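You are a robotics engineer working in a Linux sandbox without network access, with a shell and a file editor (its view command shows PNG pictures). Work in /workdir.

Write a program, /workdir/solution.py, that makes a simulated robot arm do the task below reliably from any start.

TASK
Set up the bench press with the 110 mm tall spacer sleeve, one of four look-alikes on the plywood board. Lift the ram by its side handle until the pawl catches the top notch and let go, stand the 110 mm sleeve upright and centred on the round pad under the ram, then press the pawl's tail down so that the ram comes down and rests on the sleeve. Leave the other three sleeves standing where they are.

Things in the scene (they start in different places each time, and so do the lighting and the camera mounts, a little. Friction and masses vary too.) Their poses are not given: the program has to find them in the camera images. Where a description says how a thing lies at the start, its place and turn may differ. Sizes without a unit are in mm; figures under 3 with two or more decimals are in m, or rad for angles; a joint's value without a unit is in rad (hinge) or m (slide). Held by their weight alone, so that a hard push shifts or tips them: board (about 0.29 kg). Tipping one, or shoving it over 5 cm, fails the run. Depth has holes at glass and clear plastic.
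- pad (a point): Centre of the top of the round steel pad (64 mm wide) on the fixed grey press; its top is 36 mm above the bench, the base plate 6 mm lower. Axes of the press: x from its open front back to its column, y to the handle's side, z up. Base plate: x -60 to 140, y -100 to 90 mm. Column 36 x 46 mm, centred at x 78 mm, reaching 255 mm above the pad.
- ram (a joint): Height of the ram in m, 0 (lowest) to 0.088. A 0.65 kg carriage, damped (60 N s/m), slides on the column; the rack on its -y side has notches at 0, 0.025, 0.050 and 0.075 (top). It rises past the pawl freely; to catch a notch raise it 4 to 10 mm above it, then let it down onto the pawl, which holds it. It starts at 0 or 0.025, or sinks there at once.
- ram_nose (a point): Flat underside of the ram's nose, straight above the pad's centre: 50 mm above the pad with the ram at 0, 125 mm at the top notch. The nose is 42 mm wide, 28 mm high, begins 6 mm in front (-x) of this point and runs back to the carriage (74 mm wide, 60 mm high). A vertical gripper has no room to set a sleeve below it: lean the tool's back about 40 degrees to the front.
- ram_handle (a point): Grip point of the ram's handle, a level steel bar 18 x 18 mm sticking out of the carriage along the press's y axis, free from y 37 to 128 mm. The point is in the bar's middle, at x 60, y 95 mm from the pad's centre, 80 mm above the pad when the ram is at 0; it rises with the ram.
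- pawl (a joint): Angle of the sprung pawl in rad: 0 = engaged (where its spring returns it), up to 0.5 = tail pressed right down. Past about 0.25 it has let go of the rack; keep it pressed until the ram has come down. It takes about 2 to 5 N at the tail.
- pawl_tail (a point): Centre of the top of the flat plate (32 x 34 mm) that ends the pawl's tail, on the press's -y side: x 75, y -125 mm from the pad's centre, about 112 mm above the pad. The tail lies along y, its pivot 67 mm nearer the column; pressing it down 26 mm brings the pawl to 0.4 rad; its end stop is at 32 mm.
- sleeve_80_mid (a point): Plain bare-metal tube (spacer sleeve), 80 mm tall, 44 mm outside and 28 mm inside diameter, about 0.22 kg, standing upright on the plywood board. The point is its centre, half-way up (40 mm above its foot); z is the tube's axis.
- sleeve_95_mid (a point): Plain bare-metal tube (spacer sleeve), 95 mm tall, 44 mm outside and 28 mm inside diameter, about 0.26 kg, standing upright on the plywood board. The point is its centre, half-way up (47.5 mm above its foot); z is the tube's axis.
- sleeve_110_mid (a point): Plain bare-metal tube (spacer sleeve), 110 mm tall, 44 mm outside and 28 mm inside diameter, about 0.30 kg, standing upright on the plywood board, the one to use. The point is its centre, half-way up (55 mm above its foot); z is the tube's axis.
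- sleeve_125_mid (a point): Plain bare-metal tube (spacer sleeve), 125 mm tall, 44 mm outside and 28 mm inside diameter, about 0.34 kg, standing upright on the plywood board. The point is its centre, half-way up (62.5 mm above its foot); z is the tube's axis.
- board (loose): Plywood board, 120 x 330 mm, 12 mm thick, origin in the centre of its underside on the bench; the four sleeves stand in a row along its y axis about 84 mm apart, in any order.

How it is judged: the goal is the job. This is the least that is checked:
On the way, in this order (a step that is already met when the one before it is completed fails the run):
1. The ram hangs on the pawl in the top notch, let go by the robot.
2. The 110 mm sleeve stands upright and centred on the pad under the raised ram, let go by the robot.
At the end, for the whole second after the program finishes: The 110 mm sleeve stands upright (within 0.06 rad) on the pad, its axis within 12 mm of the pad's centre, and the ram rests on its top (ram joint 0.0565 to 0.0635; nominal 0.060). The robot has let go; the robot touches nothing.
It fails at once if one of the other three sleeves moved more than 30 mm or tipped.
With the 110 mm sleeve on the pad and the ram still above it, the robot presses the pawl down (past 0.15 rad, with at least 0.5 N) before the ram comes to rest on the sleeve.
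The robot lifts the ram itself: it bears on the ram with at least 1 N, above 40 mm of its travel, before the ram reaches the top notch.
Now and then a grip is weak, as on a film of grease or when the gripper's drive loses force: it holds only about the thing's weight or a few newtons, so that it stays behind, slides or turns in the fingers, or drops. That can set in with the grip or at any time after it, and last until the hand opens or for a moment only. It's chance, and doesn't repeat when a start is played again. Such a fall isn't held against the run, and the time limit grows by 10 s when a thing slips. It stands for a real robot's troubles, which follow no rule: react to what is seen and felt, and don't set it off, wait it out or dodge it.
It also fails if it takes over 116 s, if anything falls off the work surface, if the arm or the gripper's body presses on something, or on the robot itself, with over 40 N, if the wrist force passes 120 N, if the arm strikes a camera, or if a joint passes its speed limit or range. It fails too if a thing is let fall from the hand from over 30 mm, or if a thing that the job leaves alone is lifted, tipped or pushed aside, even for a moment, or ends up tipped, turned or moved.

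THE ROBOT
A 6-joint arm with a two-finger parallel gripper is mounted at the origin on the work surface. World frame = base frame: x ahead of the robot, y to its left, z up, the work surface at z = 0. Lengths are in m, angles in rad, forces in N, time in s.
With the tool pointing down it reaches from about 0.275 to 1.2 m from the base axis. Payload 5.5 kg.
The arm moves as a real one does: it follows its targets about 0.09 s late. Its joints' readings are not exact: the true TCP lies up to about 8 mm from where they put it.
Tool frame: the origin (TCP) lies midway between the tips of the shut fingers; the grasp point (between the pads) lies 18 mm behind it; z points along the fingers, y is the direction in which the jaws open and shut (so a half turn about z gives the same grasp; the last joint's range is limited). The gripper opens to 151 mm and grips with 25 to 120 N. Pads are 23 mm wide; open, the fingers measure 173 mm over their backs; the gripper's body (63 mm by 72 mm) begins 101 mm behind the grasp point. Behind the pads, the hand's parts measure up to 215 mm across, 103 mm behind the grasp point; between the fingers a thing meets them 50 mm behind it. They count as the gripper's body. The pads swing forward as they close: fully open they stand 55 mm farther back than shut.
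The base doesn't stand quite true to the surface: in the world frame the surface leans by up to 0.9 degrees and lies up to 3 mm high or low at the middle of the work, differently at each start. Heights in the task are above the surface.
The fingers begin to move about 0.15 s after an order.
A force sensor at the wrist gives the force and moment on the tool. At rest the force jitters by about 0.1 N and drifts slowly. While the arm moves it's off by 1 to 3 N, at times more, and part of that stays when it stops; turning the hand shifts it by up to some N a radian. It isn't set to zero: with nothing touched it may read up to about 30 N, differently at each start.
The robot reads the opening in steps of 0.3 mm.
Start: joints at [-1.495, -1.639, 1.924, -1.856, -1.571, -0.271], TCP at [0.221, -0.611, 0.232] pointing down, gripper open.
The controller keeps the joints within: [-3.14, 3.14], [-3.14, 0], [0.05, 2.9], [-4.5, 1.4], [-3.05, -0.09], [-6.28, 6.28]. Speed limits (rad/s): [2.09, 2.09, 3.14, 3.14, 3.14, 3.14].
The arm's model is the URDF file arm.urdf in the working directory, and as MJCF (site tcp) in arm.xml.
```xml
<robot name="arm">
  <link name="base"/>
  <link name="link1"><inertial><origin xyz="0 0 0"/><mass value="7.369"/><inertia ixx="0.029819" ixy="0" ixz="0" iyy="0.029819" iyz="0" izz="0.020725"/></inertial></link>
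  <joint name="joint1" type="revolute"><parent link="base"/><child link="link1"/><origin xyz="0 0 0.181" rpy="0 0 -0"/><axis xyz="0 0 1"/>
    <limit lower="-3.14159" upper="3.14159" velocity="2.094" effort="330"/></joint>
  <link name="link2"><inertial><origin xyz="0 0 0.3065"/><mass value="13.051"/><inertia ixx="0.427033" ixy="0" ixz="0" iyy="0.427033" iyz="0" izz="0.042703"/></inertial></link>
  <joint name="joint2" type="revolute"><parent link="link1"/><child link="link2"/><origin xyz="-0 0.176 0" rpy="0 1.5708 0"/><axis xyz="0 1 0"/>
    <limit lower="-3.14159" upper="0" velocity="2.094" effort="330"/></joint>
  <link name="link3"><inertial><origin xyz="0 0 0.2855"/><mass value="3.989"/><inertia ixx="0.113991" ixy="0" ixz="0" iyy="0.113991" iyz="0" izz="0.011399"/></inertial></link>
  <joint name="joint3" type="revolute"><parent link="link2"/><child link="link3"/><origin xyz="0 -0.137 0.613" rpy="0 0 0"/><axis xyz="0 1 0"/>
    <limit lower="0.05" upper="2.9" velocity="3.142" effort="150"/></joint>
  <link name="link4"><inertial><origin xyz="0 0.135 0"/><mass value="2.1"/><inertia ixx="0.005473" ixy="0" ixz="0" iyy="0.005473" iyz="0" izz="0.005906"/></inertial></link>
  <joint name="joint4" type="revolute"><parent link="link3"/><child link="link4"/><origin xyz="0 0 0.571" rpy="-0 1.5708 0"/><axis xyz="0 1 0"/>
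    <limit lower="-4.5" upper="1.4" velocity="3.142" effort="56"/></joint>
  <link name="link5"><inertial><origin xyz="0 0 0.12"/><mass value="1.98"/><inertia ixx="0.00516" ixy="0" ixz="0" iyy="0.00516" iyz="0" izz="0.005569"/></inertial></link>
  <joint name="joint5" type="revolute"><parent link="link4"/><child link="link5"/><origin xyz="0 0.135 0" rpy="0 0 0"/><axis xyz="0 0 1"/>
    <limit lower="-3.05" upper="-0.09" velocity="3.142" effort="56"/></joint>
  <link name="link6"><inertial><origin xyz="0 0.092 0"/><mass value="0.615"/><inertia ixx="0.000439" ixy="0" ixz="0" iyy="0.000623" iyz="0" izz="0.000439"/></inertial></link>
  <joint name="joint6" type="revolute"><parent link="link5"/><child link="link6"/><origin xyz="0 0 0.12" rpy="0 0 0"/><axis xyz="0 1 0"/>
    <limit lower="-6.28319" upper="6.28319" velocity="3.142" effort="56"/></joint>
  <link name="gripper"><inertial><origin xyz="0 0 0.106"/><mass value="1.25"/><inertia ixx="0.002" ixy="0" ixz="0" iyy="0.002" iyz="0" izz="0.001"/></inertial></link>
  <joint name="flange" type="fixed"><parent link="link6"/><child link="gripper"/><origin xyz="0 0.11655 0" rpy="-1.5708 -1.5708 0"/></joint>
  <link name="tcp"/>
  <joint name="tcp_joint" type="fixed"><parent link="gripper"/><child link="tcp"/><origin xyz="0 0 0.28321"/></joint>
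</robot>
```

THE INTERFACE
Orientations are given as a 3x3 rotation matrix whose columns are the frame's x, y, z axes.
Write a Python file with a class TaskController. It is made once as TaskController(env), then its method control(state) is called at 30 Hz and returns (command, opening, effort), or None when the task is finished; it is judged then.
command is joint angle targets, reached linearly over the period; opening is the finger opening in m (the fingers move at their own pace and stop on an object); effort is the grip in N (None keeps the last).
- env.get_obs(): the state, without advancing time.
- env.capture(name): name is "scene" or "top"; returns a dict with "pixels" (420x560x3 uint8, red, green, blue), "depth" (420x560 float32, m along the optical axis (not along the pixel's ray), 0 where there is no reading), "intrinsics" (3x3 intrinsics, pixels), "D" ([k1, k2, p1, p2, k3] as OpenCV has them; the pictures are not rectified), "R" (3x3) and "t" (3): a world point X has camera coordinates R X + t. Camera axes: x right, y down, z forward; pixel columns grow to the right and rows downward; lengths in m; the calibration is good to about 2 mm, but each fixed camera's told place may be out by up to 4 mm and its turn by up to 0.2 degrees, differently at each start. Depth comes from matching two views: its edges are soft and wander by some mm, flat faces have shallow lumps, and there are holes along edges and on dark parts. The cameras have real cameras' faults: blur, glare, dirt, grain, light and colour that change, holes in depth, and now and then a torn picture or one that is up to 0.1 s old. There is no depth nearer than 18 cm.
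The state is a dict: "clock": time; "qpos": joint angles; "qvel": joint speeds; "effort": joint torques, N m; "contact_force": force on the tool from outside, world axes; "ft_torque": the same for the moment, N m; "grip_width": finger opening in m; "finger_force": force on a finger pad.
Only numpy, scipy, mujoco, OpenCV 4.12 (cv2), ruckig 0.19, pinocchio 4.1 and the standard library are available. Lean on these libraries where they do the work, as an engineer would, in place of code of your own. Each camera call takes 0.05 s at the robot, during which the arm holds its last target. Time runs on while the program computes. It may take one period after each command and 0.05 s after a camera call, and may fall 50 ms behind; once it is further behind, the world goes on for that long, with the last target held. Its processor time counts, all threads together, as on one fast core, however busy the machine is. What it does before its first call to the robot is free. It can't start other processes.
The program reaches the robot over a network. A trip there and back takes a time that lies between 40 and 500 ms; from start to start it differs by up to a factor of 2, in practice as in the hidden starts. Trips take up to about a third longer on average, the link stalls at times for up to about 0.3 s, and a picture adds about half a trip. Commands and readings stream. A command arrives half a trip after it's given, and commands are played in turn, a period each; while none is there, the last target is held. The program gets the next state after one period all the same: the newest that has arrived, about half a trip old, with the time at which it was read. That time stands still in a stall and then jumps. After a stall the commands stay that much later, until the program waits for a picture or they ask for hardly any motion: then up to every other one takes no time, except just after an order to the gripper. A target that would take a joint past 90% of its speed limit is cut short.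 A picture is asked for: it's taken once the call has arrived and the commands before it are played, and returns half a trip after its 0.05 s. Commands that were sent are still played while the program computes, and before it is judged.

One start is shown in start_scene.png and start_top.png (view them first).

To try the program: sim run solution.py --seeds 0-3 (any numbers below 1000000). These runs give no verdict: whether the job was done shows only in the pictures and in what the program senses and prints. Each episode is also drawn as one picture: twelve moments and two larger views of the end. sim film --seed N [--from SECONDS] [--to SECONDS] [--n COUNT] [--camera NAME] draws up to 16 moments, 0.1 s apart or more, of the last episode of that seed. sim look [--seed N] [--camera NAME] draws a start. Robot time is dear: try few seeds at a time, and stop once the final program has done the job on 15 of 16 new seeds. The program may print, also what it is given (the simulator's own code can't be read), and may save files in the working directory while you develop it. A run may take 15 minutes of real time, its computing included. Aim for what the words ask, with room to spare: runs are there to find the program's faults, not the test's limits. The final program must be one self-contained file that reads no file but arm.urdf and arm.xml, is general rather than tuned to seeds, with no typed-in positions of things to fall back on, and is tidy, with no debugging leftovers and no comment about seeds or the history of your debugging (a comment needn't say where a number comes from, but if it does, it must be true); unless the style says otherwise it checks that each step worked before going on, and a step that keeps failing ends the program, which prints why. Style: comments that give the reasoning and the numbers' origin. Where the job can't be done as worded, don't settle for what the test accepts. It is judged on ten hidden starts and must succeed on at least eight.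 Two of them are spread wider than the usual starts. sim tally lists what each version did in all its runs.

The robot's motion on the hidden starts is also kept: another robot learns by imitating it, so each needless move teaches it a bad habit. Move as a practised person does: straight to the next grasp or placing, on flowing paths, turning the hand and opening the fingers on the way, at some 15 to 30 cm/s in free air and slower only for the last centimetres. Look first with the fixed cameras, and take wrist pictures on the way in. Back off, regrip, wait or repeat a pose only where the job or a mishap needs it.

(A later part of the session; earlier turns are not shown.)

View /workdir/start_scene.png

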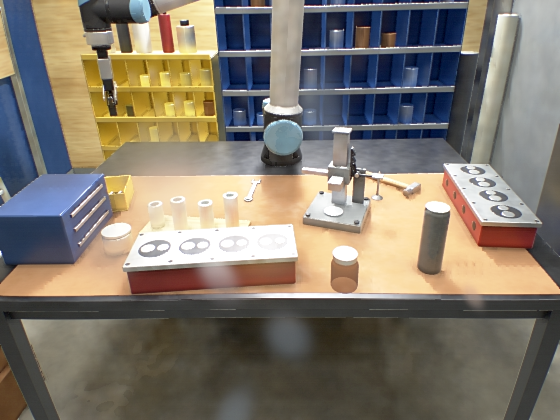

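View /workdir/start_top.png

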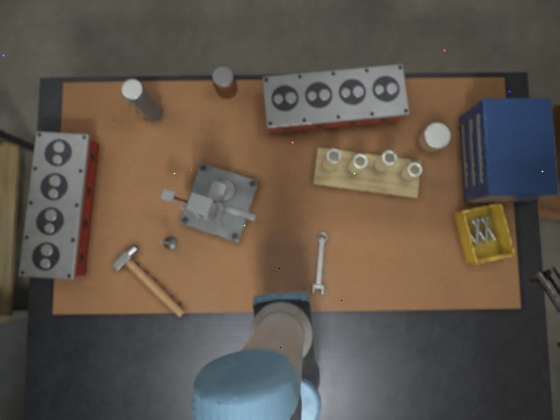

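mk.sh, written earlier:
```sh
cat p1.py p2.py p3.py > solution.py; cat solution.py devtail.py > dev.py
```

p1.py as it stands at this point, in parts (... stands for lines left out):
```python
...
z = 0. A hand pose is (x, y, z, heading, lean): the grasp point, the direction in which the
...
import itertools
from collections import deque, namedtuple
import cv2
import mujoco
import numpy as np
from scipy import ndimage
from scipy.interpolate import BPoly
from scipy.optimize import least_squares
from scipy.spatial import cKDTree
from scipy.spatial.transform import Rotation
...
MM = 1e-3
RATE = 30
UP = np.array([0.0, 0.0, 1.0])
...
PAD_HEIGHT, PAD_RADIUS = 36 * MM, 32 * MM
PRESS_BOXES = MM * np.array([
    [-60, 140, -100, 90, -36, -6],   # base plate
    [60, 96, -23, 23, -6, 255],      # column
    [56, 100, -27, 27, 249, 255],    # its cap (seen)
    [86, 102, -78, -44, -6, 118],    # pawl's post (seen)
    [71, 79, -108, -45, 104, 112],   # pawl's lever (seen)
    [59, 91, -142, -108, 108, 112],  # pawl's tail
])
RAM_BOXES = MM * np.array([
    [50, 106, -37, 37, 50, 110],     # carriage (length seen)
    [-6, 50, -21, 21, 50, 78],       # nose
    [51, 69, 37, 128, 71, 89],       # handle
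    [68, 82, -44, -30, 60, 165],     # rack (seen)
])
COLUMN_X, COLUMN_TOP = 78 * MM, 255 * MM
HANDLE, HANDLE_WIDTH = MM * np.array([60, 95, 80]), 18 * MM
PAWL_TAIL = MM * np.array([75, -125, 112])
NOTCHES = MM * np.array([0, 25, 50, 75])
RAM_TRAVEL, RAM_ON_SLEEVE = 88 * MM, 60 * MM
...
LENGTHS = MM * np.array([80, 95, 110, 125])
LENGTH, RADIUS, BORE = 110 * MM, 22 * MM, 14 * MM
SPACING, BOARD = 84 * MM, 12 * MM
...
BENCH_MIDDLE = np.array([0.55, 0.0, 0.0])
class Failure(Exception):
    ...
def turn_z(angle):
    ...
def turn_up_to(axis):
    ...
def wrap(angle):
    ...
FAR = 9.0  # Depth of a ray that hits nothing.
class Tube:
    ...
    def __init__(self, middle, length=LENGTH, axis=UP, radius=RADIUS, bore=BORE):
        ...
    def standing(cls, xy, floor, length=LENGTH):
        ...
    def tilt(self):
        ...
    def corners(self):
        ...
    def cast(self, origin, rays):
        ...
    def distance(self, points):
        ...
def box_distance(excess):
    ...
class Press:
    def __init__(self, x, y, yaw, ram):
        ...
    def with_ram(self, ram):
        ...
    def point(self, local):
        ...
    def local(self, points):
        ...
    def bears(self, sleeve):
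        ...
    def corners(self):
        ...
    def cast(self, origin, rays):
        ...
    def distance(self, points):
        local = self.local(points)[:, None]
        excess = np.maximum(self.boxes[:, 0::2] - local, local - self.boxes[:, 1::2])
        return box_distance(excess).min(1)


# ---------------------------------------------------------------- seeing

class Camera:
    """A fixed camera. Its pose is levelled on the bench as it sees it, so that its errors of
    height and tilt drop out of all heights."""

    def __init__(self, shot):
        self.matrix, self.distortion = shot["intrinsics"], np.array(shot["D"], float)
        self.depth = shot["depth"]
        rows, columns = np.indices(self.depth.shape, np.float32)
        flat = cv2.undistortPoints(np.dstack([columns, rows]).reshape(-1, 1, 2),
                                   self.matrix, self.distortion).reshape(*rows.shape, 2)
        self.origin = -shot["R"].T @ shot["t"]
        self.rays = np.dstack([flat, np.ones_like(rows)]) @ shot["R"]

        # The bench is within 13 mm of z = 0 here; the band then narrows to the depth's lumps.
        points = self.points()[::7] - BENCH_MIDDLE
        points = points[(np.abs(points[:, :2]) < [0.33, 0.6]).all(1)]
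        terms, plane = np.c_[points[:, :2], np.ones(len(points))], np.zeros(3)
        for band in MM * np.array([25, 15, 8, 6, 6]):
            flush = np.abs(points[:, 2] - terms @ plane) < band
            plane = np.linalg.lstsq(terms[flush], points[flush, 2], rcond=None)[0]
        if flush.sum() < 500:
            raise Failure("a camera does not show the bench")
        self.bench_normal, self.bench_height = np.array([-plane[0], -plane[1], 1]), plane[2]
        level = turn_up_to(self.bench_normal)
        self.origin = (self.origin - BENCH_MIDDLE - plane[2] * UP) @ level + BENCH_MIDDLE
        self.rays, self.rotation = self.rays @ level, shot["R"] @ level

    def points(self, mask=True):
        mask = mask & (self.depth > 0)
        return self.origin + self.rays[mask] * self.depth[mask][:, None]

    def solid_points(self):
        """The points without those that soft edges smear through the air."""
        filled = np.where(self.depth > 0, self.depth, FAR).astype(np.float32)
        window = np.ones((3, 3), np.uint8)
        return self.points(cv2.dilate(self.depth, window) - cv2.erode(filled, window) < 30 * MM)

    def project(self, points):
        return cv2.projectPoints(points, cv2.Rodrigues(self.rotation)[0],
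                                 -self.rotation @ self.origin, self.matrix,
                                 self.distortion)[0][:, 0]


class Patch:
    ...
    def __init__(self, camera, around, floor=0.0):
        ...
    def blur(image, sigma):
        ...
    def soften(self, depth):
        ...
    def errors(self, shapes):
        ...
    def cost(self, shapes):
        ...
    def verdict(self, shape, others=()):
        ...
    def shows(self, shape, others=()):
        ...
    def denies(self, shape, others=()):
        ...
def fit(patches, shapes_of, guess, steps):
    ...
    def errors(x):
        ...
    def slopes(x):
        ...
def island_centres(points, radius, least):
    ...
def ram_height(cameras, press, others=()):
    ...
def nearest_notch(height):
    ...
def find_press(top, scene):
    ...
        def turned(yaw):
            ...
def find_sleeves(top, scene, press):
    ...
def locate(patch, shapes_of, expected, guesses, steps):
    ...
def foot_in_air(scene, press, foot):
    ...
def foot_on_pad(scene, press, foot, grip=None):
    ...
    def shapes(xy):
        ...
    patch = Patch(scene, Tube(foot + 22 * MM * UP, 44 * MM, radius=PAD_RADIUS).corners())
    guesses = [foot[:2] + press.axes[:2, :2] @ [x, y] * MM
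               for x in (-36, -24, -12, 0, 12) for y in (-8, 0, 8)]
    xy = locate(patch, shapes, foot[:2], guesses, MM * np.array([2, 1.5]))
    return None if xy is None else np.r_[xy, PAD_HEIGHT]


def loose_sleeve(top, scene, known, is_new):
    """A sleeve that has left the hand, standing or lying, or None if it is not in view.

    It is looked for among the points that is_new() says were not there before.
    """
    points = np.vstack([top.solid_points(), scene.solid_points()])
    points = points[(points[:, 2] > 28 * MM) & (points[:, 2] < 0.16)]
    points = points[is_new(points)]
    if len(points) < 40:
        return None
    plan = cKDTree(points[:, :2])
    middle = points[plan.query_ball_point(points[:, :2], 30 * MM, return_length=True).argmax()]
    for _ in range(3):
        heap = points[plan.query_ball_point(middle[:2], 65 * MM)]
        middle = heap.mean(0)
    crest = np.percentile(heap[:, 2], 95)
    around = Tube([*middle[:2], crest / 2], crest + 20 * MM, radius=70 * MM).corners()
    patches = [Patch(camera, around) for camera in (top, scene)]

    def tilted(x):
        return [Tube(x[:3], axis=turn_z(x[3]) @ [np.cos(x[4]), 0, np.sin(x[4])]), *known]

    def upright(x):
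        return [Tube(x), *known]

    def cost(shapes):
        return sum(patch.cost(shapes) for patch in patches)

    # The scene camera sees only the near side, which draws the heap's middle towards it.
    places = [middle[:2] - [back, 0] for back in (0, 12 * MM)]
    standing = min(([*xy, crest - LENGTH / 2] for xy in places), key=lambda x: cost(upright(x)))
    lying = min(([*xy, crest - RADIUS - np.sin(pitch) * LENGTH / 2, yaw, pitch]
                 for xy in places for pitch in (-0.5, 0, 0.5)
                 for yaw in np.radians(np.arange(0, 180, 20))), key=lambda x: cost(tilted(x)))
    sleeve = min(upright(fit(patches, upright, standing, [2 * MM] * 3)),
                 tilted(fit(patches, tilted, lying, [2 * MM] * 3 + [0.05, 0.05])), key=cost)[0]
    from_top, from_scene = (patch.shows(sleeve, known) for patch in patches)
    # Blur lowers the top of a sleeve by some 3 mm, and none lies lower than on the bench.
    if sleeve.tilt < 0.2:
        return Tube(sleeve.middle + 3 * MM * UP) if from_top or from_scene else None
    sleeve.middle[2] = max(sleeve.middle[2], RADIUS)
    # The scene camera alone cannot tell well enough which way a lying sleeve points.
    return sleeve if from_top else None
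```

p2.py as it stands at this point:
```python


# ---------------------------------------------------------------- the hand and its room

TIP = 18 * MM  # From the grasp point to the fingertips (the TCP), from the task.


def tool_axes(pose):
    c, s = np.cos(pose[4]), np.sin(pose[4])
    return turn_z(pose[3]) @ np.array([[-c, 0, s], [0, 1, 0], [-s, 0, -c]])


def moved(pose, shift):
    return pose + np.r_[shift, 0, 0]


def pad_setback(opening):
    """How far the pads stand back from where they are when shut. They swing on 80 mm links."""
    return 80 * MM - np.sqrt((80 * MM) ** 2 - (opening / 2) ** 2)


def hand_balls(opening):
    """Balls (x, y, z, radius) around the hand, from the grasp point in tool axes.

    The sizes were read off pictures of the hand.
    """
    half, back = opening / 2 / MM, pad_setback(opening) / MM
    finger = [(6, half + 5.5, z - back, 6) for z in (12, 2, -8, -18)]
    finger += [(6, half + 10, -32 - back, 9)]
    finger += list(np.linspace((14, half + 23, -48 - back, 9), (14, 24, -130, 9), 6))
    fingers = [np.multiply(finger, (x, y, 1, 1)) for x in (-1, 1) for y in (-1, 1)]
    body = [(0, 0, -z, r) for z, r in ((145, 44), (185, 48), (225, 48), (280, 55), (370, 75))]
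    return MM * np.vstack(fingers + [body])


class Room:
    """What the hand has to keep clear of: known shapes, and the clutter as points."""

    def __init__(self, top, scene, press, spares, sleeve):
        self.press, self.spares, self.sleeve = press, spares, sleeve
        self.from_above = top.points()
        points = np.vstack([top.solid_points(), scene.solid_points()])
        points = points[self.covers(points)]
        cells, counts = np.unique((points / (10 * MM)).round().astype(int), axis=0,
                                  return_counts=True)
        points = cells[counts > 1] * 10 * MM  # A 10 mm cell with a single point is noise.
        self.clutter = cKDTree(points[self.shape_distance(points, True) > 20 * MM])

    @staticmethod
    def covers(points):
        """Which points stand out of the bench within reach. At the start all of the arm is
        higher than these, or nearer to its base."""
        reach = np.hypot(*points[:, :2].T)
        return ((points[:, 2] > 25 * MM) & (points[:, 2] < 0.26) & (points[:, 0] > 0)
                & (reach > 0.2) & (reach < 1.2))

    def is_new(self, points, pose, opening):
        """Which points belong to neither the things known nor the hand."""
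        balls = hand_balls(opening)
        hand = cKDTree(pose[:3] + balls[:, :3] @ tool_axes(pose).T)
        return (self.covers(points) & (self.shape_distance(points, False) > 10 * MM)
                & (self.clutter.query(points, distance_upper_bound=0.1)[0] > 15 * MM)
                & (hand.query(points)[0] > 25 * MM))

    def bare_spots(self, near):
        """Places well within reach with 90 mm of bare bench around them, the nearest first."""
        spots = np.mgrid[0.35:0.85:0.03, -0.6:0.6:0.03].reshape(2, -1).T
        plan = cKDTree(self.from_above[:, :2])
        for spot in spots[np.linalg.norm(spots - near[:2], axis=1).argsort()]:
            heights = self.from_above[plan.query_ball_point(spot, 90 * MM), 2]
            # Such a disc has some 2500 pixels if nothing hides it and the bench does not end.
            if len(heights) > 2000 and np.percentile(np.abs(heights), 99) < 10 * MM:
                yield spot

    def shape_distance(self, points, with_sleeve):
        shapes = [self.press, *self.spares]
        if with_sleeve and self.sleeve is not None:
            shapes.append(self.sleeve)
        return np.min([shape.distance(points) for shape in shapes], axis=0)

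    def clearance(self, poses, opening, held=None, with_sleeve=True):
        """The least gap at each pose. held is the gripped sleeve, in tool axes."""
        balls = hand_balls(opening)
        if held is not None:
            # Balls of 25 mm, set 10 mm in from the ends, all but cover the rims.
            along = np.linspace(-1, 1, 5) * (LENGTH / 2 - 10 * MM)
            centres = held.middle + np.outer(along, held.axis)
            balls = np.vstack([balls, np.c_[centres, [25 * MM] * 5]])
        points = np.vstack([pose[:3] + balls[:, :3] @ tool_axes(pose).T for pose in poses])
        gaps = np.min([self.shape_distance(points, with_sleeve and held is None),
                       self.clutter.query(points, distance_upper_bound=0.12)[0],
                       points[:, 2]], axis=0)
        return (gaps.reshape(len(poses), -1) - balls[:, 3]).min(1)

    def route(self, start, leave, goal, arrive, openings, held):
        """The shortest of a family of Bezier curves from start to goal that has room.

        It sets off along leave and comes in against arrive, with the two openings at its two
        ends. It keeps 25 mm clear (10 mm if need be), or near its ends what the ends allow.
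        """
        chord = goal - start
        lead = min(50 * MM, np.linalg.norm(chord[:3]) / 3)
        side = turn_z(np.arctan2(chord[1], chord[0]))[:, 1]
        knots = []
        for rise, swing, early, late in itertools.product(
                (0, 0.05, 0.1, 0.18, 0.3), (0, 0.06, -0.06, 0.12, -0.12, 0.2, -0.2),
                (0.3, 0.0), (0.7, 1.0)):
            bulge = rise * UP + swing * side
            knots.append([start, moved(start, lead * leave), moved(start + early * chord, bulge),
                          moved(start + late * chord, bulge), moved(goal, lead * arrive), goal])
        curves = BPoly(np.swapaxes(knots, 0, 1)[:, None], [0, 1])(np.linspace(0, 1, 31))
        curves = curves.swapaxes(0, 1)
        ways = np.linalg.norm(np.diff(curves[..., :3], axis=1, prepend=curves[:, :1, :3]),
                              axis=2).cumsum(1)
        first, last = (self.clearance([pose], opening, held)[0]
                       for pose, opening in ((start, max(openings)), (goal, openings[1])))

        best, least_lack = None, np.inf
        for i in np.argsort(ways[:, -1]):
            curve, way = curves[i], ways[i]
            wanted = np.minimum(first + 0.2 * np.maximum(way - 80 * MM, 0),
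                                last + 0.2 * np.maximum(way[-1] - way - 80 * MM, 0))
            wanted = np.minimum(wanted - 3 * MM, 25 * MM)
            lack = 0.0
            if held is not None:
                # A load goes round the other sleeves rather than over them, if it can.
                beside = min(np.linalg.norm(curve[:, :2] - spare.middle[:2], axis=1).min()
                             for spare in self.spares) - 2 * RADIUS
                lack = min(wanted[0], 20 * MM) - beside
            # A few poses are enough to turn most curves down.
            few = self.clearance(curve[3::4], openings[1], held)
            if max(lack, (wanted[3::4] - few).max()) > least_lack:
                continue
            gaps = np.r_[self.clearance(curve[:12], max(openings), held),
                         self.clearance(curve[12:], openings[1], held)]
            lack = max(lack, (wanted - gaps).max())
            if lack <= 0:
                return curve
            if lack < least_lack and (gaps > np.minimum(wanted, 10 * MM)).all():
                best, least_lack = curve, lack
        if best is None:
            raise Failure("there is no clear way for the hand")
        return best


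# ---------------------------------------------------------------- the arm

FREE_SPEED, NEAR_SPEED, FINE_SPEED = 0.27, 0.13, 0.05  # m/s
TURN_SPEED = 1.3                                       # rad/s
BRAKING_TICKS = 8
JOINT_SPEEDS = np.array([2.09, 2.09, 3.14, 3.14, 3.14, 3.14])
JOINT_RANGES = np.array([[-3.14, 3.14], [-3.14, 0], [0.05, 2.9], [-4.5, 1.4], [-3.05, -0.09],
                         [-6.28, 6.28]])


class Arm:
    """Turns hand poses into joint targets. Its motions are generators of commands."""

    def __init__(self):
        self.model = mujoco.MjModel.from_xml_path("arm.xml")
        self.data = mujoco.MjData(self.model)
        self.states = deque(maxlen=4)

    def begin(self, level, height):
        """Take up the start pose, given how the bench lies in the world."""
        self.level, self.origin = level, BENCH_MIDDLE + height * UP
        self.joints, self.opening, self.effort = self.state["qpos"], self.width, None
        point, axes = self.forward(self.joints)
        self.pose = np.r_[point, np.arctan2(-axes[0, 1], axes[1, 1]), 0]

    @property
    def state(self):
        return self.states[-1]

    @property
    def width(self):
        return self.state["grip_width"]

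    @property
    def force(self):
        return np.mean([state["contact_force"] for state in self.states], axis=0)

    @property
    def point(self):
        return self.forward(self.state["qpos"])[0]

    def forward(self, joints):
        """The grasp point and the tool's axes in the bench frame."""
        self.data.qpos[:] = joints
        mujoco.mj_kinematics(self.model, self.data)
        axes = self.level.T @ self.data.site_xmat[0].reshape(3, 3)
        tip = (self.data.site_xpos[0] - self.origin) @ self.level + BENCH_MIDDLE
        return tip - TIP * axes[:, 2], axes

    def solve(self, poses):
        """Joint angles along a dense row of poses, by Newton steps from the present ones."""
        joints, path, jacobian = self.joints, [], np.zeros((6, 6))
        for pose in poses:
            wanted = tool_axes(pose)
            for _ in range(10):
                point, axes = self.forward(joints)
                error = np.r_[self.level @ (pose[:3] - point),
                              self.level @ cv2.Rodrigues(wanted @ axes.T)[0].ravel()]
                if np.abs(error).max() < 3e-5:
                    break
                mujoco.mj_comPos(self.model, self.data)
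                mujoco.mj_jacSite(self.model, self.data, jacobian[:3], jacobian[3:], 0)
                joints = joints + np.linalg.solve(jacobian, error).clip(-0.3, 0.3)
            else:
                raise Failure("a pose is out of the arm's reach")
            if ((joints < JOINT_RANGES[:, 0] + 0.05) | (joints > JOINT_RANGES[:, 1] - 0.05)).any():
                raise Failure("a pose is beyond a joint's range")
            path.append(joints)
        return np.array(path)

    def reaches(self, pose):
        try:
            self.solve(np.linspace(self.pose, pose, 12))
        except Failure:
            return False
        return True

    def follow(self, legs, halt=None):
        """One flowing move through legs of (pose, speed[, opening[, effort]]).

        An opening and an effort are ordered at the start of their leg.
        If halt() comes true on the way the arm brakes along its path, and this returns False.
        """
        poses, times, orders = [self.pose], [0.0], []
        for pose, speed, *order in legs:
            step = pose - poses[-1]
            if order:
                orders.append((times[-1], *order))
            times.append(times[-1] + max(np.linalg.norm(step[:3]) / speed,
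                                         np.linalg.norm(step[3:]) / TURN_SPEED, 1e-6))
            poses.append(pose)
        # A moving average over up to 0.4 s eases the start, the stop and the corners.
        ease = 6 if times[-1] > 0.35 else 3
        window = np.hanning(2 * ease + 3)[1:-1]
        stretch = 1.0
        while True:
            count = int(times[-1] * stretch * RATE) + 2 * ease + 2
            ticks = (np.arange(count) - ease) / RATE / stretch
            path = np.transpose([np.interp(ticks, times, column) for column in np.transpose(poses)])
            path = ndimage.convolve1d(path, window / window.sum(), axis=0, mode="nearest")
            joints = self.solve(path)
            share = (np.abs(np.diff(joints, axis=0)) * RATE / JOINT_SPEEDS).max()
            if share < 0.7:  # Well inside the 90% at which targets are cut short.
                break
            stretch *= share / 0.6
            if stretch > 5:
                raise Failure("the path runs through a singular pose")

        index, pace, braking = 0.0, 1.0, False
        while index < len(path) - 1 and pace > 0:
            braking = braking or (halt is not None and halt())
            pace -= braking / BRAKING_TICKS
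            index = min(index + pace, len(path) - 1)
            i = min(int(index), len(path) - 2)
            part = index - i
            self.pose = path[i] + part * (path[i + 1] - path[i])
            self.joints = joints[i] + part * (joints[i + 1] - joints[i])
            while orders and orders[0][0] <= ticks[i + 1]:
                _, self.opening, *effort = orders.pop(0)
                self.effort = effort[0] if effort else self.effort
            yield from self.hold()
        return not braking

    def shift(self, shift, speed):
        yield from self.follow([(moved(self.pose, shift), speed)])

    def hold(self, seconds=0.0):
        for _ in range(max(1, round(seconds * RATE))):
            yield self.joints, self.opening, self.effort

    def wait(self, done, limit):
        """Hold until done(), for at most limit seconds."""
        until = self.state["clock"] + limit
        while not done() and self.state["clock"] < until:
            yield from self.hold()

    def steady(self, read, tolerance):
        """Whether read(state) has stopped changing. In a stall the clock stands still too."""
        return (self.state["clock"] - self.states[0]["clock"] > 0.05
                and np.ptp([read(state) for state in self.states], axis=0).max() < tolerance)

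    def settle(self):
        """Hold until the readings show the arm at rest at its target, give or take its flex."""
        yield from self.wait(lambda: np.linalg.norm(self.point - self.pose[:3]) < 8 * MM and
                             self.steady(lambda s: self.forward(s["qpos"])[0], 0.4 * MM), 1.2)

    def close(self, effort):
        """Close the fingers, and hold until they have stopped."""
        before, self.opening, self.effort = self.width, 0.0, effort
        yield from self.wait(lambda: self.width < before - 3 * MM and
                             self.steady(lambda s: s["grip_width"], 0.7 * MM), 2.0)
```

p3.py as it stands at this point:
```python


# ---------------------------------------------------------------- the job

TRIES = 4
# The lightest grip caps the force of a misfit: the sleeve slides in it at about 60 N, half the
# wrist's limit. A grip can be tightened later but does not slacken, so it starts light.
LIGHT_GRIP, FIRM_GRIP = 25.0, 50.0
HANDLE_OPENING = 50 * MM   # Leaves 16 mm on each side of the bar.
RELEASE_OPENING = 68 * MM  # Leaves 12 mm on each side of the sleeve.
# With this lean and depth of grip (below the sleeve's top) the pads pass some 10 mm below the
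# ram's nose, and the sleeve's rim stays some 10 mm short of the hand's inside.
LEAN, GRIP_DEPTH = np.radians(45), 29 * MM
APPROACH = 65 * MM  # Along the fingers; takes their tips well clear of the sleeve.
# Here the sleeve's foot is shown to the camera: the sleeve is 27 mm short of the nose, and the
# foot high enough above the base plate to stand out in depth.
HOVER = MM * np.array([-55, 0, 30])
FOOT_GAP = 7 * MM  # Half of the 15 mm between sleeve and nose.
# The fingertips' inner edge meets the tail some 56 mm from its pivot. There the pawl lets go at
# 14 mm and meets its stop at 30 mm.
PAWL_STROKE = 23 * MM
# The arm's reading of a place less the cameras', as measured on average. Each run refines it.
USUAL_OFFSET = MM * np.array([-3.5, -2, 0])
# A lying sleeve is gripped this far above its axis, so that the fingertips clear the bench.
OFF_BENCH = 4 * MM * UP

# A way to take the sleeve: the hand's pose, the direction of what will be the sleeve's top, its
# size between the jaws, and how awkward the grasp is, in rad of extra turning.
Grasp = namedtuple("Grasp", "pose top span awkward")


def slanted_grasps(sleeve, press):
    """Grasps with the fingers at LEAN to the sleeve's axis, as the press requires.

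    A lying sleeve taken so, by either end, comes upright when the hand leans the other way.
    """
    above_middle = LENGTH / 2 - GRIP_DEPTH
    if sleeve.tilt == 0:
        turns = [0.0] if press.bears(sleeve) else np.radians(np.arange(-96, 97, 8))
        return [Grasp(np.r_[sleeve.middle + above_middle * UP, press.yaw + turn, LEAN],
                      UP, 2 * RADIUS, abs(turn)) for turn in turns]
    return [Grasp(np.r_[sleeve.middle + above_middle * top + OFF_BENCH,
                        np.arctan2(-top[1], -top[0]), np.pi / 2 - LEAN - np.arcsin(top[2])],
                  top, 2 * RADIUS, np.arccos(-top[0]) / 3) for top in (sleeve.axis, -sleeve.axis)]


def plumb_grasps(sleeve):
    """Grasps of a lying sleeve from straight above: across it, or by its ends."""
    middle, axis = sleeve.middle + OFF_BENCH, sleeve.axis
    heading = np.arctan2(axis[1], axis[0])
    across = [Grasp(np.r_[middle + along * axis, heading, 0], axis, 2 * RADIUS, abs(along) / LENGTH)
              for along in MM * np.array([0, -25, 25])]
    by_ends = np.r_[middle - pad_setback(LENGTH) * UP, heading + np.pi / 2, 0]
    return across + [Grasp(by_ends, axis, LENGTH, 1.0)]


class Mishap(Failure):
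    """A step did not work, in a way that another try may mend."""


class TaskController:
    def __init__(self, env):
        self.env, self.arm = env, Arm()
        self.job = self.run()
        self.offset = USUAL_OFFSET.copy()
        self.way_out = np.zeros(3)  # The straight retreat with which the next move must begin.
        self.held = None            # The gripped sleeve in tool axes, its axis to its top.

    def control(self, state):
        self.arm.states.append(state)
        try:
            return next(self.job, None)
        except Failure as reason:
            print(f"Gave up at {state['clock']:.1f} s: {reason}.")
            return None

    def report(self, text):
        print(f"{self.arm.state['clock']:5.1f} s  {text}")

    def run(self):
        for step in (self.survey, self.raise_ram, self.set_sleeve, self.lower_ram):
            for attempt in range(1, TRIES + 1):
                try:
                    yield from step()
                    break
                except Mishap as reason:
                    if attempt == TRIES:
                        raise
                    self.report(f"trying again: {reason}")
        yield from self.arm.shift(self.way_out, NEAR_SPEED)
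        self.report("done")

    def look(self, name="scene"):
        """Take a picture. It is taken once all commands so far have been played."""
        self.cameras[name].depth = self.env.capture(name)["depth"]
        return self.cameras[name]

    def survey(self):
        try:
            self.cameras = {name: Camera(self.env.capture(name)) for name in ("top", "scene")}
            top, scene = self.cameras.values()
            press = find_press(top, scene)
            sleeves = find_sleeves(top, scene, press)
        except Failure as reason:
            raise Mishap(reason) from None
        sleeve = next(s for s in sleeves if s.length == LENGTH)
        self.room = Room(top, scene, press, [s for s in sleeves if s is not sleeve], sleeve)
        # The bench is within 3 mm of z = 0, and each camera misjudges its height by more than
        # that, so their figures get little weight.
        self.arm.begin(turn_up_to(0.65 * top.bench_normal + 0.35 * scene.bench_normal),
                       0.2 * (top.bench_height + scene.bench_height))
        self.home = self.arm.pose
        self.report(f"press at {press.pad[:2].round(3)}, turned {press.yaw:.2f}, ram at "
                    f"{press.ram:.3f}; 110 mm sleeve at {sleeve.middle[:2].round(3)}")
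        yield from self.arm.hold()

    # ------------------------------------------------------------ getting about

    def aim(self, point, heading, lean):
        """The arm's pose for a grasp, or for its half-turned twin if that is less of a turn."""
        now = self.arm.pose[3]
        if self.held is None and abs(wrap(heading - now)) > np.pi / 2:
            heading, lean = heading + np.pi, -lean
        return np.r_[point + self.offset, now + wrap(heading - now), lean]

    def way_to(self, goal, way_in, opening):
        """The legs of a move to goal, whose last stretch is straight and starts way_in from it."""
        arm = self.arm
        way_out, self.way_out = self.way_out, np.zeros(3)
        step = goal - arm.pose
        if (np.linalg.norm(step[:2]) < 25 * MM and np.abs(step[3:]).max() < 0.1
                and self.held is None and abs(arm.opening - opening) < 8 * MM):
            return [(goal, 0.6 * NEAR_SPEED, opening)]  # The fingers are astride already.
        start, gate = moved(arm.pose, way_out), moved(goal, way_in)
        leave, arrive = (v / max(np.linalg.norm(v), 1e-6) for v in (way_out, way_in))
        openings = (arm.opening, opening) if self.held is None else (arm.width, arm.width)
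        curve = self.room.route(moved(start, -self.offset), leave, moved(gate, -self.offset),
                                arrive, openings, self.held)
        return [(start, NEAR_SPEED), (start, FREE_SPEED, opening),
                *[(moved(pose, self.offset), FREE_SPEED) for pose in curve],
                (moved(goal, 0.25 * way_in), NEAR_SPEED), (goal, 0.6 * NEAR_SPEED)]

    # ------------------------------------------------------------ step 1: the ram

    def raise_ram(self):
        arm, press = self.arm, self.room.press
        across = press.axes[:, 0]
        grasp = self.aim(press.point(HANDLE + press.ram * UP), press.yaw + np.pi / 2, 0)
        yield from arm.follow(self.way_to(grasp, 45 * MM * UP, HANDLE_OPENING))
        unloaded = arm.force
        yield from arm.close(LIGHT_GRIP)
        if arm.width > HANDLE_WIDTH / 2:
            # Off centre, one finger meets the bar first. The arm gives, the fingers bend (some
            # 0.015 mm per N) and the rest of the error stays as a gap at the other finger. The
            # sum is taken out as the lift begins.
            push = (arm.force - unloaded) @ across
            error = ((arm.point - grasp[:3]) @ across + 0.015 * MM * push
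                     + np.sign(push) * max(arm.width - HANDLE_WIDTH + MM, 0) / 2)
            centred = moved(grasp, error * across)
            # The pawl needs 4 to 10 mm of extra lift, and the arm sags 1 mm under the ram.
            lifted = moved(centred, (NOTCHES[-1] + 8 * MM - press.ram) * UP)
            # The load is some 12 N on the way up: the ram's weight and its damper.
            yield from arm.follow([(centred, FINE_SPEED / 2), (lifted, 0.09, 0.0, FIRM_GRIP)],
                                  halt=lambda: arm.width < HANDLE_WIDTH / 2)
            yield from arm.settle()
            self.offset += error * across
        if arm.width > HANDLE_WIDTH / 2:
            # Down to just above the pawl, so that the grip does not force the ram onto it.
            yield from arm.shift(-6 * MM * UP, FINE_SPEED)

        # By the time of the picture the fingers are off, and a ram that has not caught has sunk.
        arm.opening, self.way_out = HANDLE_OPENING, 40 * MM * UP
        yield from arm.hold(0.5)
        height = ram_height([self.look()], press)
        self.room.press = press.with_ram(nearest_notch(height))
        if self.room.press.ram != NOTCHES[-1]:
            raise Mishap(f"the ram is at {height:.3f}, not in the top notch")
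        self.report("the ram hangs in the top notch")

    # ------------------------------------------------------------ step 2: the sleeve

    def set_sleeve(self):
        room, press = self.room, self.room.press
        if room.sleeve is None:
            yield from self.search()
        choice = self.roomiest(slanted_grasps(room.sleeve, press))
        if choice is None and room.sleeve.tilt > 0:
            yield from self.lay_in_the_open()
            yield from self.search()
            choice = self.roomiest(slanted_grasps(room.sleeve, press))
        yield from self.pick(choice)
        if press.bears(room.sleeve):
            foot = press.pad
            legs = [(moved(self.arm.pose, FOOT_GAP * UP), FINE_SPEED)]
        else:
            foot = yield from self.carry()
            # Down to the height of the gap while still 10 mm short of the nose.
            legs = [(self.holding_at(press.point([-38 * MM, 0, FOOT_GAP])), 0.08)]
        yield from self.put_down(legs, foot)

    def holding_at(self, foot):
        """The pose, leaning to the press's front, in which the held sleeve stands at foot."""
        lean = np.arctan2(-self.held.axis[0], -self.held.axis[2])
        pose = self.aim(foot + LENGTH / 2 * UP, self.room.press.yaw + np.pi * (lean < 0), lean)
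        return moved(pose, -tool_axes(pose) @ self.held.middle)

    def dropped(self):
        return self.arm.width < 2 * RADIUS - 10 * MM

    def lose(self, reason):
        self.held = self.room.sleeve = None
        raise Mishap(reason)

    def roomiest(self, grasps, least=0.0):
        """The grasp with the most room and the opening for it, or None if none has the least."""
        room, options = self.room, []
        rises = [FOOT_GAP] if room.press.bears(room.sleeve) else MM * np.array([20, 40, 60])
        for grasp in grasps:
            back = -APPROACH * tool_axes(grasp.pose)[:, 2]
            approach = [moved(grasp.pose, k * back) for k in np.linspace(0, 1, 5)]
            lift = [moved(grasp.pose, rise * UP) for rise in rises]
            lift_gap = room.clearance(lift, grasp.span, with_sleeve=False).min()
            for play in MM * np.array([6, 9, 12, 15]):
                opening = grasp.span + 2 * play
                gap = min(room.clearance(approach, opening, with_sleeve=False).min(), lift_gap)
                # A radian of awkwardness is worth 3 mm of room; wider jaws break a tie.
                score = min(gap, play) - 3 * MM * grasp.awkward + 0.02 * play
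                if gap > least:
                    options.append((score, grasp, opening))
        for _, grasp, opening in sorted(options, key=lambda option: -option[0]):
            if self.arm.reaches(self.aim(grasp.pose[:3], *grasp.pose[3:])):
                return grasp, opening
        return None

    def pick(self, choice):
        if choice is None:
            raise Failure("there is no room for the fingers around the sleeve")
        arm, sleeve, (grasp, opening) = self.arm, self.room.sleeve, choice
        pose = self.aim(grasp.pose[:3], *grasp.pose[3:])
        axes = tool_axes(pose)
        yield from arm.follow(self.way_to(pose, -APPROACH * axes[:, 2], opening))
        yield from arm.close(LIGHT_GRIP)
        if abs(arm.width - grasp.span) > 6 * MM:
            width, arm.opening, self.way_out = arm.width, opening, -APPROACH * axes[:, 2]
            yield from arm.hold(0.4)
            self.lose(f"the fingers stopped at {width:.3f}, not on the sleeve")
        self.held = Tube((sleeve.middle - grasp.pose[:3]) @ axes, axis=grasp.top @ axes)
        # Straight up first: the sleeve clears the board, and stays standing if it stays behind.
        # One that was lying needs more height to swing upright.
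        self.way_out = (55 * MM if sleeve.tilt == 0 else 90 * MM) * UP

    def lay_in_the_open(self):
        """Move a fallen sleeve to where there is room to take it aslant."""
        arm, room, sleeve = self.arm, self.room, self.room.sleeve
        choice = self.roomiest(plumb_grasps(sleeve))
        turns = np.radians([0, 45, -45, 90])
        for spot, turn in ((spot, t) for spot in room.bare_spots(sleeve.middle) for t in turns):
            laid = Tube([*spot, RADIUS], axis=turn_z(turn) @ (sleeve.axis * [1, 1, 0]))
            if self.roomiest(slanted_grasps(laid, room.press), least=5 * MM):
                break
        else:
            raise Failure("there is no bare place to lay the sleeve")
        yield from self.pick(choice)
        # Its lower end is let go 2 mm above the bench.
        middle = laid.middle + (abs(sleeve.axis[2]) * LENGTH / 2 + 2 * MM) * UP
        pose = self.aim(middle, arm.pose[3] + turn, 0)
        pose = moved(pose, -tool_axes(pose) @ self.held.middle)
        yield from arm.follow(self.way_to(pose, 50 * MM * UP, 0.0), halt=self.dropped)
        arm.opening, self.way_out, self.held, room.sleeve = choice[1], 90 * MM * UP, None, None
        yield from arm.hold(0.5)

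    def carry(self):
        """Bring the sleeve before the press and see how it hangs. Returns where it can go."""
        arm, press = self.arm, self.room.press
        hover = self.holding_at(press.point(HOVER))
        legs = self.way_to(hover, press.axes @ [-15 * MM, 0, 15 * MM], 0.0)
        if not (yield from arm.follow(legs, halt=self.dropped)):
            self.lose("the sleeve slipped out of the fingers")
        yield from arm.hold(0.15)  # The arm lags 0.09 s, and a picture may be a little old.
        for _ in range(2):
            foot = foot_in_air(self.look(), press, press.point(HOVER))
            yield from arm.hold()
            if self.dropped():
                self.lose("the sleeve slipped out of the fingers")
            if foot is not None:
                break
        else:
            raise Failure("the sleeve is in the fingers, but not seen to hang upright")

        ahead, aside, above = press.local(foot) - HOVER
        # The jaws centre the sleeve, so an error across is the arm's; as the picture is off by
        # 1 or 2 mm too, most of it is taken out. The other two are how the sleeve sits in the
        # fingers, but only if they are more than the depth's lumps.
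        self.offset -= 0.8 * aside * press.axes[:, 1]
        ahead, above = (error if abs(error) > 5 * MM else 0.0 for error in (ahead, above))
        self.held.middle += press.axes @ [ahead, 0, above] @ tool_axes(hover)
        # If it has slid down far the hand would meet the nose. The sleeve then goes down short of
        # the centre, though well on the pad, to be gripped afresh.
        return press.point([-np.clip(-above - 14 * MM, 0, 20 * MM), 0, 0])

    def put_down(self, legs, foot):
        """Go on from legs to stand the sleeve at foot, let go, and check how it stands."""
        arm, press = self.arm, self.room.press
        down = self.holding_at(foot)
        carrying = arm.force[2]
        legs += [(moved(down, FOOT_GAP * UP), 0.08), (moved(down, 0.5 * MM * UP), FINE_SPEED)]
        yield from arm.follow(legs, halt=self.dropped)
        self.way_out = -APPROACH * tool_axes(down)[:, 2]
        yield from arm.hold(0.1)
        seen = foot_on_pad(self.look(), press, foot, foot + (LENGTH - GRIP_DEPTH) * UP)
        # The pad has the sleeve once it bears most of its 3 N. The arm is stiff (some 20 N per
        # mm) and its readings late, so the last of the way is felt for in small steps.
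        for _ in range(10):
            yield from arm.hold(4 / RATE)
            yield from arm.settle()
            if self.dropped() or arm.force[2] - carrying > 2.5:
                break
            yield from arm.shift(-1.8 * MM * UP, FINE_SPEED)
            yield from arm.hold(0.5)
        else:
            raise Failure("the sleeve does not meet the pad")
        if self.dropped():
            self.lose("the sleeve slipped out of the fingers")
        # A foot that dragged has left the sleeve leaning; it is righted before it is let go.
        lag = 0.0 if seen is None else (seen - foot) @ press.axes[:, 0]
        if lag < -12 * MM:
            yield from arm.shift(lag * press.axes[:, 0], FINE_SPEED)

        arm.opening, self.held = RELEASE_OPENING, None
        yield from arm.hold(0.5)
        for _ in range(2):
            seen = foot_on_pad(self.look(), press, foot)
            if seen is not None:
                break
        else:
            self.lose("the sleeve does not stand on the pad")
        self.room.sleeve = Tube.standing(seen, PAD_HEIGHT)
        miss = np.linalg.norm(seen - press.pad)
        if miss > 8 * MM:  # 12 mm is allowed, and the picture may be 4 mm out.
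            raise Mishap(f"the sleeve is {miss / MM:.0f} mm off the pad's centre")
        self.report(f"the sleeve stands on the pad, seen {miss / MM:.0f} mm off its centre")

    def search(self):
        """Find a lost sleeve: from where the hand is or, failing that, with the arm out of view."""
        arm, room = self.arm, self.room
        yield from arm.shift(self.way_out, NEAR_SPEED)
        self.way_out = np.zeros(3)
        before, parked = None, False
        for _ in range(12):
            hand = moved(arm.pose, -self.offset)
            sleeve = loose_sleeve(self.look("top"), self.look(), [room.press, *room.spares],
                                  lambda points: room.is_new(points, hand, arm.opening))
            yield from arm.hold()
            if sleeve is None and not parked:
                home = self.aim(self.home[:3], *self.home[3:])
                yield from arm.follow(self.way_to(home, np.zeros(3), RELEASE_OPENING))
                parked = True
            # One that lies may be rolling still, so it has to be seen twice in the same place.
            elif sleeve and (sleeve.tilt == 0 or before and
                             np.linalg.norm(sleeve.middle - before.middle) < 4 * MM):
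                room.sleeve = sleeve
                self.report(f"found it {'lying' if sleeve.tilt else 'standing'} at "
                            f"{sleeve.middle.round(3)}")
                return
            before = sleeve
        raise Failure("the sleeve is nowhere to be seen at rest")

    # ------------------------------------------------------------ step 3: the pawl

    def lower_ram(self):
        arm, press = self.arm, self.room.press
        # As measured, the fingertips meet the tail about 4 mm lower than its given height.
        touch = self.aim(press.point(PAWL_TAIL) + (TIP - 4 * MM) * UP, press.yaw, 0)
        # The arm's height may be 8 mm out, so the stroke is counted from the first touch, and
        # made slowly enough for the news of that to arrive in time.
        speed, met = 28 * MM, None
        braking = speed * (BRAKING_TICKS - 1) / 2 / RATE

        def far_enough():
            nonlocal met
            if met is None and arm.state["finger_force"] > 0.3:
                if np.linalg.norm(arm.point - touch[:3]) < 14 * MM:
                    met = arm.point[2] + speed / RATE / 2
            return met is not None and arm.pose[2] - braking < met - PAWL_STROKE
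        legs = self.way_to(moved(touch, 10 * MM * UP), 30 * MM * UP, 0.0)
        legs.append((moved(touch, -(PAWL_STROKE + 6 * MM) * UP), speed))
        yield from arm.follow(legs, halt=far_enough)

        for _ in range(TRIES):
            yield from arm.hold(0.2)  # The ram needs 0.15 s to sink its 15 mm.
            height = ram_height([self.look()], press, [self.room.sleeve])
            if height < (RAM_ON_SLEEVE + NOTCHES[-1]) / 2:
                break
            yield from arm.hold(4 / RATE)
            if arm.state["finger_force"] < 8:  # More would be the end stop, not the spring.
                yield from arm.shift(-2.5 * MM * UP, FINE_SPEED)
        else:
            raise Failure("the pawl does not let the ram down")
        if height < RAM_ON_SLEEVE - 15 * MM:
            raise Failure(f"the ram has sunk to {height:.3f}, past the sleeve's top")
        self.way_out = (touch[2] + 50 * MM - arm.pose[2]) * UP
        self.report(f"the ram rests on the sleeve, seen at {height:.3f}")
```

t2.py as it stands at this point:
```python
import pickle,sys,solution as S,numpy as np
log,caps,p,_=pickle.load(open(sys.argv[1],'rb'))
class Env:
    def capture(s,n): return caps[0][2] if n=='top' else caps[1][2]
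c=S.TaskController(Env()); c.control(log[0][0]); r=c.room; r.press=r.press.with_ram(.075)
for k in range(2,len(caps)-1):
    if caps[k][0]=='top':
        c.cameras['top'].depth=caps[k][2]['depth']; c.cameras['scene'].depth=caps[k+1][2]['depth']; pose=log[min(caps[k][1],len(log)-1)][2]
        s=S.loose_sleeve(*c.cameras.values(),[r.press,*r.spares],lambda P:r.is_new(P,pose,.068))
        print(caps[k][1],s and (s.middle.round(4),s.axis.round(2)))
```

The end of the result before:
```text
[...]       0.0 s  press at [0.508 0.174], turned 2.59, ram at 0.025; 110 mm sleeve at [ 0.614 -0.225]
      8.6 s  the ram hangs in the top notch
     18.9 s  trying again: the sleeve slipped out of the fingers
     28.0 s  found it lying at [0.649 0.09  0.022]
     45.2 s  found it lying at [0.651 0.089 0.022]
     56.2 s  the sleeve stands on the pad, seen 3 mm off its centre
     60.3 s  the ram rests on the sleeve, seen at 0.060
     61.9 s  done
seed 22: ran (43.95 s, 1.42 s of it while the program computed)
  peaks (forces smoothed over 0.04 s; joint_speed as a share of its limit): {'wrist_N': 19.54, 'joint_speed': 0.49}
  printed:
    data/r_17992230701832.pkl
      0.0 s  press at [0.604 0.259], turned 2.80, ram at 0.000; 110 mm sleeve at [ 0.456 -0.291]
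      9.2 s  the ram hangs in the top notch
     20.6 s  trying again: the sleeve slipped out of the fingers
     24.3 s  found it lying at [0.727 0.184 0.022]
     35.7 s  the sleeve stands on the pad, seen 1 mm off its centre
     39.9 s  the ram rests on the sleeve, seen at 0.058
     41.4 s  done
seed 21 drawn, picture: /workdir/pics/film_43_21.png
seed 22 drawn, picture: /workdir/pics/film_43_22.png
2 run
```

```bash
cd /workdir; python3 - <<'E'
import re
def sub(s,a,b):
    assert s.count(a)==1,(s.count(a),a); return s.replace(a,b)
def between(s,a,b,new):
    i=s.index(a); j=s.index(b,i); return s[:i]+new+s[j:]
s=open('p1.py').read()
s=sub(s,'''        self.depth = shot["depth"]
''','''        self.depth = self.first_depth = shot["depth"]
''')
s=between(s,"    def solid_points(","    def project(",'''    def solid_points(self, mask=True):
        """The points without those that soft edges smear through the air."""
        spread = ndimage.maximum_filter(self.depth, 3) - nearest_depth(self.depth)
        return self.points(mask & (spread < 30 * MM))

    def new_points(self):
        """The points that stand in front of what the first picture showed, beyond its noise."""
        before = nearest_depth(self.first_depth)
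        return self.solid_points((self.depth < before - 12 * MM) & (before < FAR))

''')
s=sub(s,"class Camera:",'''def nearest_depth(depth):
    """The least depth around each pixel, holes left out."""
    return ndimage.minimum_filter(np.where(depth > 0, depth, FAR), 3)


class Camera:''')
s=between(s,"def loose_sleeve(","    if len(points) < 40",'''def loose_sleeve(top, scene, known, points):
    """The sleeve, standing or lying, at the densest heap of points; None if it is not there."""
    points = points[(points[:, 2] > 28 * MM) & (points[:, 2] < 0.16)]
''')
open('p1.py','w').write(s)
s=open('p2.py').read()
s=between(s,"    def is_new(","    def bare_spots",'''    def stray_points(self, cameras, pose, opening):
        """Where a lost sleeve may be: what is new but for ram and hand, or at its old place."""
        seen = np.vstack([camera.solid_points() for camera in cameras])
        points = np.vstack([camera.new_points() for camera in cameras]
                           + [seen[self.old_place.distance(seen) < 8 * MM]])
        points = points[self.covers(points)]
        hand = cKDTree(pose[:3] + hand_balls(opening)[:, :3] @ tool_axes(pose).T)
        return points[(self.shape_distance(points, False) > 10 * MM)
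                      & (hand.query(points)[0] > 25 * MM)]

''')
s=sub(s,"        self.from_above = top.points()","        self.old_place, self.from_above = sleeve, top.points()")
open('p2.py','w').write(s)
s=open('p3.py').read()
s=between(s,"            hand = moved(arm.pose, -self.offset)","            yield from arm.hold()",'''            cameras = self.look("top"), self.look("scene")
            points = room.stray_points(cameras, moved(arm.pose, -self.offset), arm.opening)
            sleeve = loose_sleeve(*cameras, [room.press, *room.spares], points)
''')
open('p3.py','w').write(s)
E
sh mk.sh; sed -i 's/lambda P:r.is_new(P,pose,.068)/r.stray_points(list(c.cameras.values()),pose,.03)/' t2.py
for f in 17992228400083 17992230013838 17992225715058 17992227911098 17992230702257 17992230701832 17992226114651; do python3 t2.py data/r_$f.pkl; done;  OMP_NUM_THREADS=1 python3 fake.py | cut -c1-170
```

```text
  0.0 s  press at [0.557 0.036], turned 2.81, ram at 0.025; 110 mm sleeve at [ 0.605 -0.295]
376 None
472 (array([ 0.7055, -0.1801,  0.022 ]), array([ 1.  , -0.03,  0.06]))
473 (array([ 0.7059, -0.1804,  0.022 ]), array([ 1.  , -0.06,  0.03]))
474 (array([ 0.7055, -0.1813,  0.022 ]), array([ 1.  , -0.05,  0.02]))
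475 (array([ 0.7049, -0.1795,  0.022 ]), array([1.  , 0.  , 0.07]))
476 (array([ 0.704 , -0.1791,  0.0222]), array([ 1.  , -0.02,  0.02]))
477 (array([ 0.7045, -0.1804,  0.022 ]), array([ 1.  , -0.06,  0.05]))
478 (array([ 0.7041, -0.18  ,  0.022 ]), array([ 1.  , -0.02,  0.07]))
  0.0 s  press at [0.557 0.036], turned 2.81, ram at 0.025; 110 mm sleeve at [ 0.605 -0.295]
376 (array([0.1327, 0.2117, 0.197 ]), array([0., 0., 1.]))
472 (array([ 0.7056, -0.1803,  0.022 ]), array([ 1.  , -0.03,  0.05]))
473 (array([ 0.7051, -0.18  ,  0.022 ]), array([1.  , 0.01, 0.04]))
474 (array([ 0.7044, -0.1794,  0.022 ]), array([ 1.  , -0.01,  0.1 ]))
475 (array([ 0.7058, -0.1802,  0.0226]), array([ 1.  , -0.03,  0.05]))
476 (array([ 0.7043, -0.1809,  0.022 ]), array([ 1.  , -0.05,  0.03]))
  0.0 s  press at [0.642 0.085], turned 2.71, ram at 0.025; 110 mm sleeve at [ 0.516 -0.141]
371 (array([ 0.5129, -0.1433,  0.0671]), array([0., 0., 1.]))
  0.0 s  press at [0.602 0.243], turned 2.92, ram at 0.000; 110 mm sleeve at [ 0.492 -0.083]
411 (array([0.6642, 0.1178, 0.0557]), array([0., 0., 1.]))
  0.0 s  press at [0.508 0.174], turned 2.59, ram at 0.025; 110 mm sleeve at [ 0.614 -0.225]
489 None
595 (array([0.6495, 0.0895, 0.022 ]), array([-0.86,  0.51,  0.01]))
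596 (array([0.6493, 0.0902, 0.022 ]), array([-0.86,  0.52,  0.01]))
860 None
966 (array([0.6508, 0.089 , 0.022 ]), array([0.96, 0.26, 0.01]))
967 (array([0.6506, 0.0893, 0.022 ]), array([ 0.97,  0.23, -0.01]))
  0.0 s  press at [0.604 0.259], turned 2.80, ram at 0.000; 110 mm sleeve at [ 0.456 -0.291]
546 (array([0.7271, 0.1842, 0.022 ]), array([-0.77,  0.64,  0.03]))
547 (array([0.7268, 0.1845, 0.022 ]), array([-0.79,  0.61,  0.02]))
  0.0 s  press at [0.602 0.243], turned 2.92, ram at 0.000; 110 mm sleeve at [ 0.492 -0.083]
412 None
532 (array([0.7042, 0.2222, 0.022 ]), array([0.4 , 0.92, 0.04]))
533 (array([0.7048, 0.2221, 0.022 ]), array([0.4 , 0.91, 0.04]))
17.8 [0.78/0.77 gap 237,29,29 z0.25 t0.01] [0.32/0.29 gap 39,31,35 z0.25 t0.01] [0.36/0.32 gap 31,27,37 z0.18 t0.05] [0.24/0.18 gap 12,12,36 z0.22 t0.04]
18.2 [0.85/0.84 gap 244,26,26 z0.26 t0.01] [0.33/0.30 gap 39,26,26 z0.25 t0.01] [0.35/0.33 gap 37,36,37 z0.18 t0.01] [0.24/0.18 gap 12,12,36 z0.22 t0.04]
17.9 [0.71/0.71 gap 235,29,29 z0.25 t0.01] [0.39/0.36 gap 39,30,35 z0.25 t0.02] [0.40/0.37 gap 39,33,37 z0.18 t0.04] [0.24/0.18 gap 12,12,36 z0.22 t0.04]
19.4 [0.78/0.77 gap 229,29,29 z0.26 t0.01] [0.47/0.46 gap 39,34,35 z0.25 t0.01] [0.65/0.54 gap 30,25,37 z0.20 t0.23] [0.24/0.18 gap 12,12,36 z0.22 t0.04]
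18.5 [0.81/0.81 gap 230,29,29 z0.24 t0.01] [0.41/0.38 gap 39,31,35 z0.25 t0.01] [0.43/0.35 gap 23,23,37 z0.20 t0.22] [0.24/0.18 gap 12,12,36 z0.22 t0.04]
19.0 [0.80/0.79 gap 233,26,26 z0.25 t0.01] [0.46/0.44 gap 39,30,35 z0.25 t0.01] [0.48/0.43 gap 43,30,37 z0.20 t0.09] [0.24/0.18 gap 12,12,36 z0.22 t0.04]
17.9 [0.68/0.67 gap 244,29,29 z0.26 t0.01] [0.38/0.35 gap 39,34,35 z0.25 t0.01] [0.44/0.40 gap 39,32,37 z0.18 t0.03] [0.24/0.18 gap 12,12,36 z0.22 t0.05]
19.3 [0.78/0.78 gap 243,29,29 z0.26 t0.01] [0.54/0.51 gap 39,29,35 z0.25 t0.02] [0.55/0.51 gap 32,27,37 z0.18 t0.05] [0.24/0.18 gap 12,12,36 z0.22 t0.04]
19.5 [0.82/0.82 gap 233,29,29 z0.25 t0.01] [0.51/0.49 gap 39,29,35 z0.25 t0.01] [0.61/0.47 gap 26,26,37 z0.23 t0.26] [0.24/0.18 gap 12,12,36 z0.22 t0.04]
18.8 [0.70/0.69 gap 228,29,29 z0.24 t0.01] [0.51/0.48 gap 39,29,35 z0.25 t0.01] [0.53/0.47 gap 40,29,37 z0.18 t0.17] [0.24/0.18 gap 12,12,36 z0.22 t0.04]
18.8 [0.77/0.76 gap 234,26,26 z0.25 t0.01] [0.40/0.37 gap 39,33,35 z0.25 t0.01] [0.50/0.37 gap 33,33,37 z0.18 t0.20] [0.24/0.18 gap 12,12,36 z0.22 t0.04]
18.9 [0.77/0.76 gap 237,26,26 z0.25 t0.01] [0.41/0.38 gap 39,25,25 z0.25 t0.01] [0.54/0.47 gap 34,32,37 z0.18 t0.12] [0.24/0.18 gap 12,12,36 z0.22 t0.04]
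```

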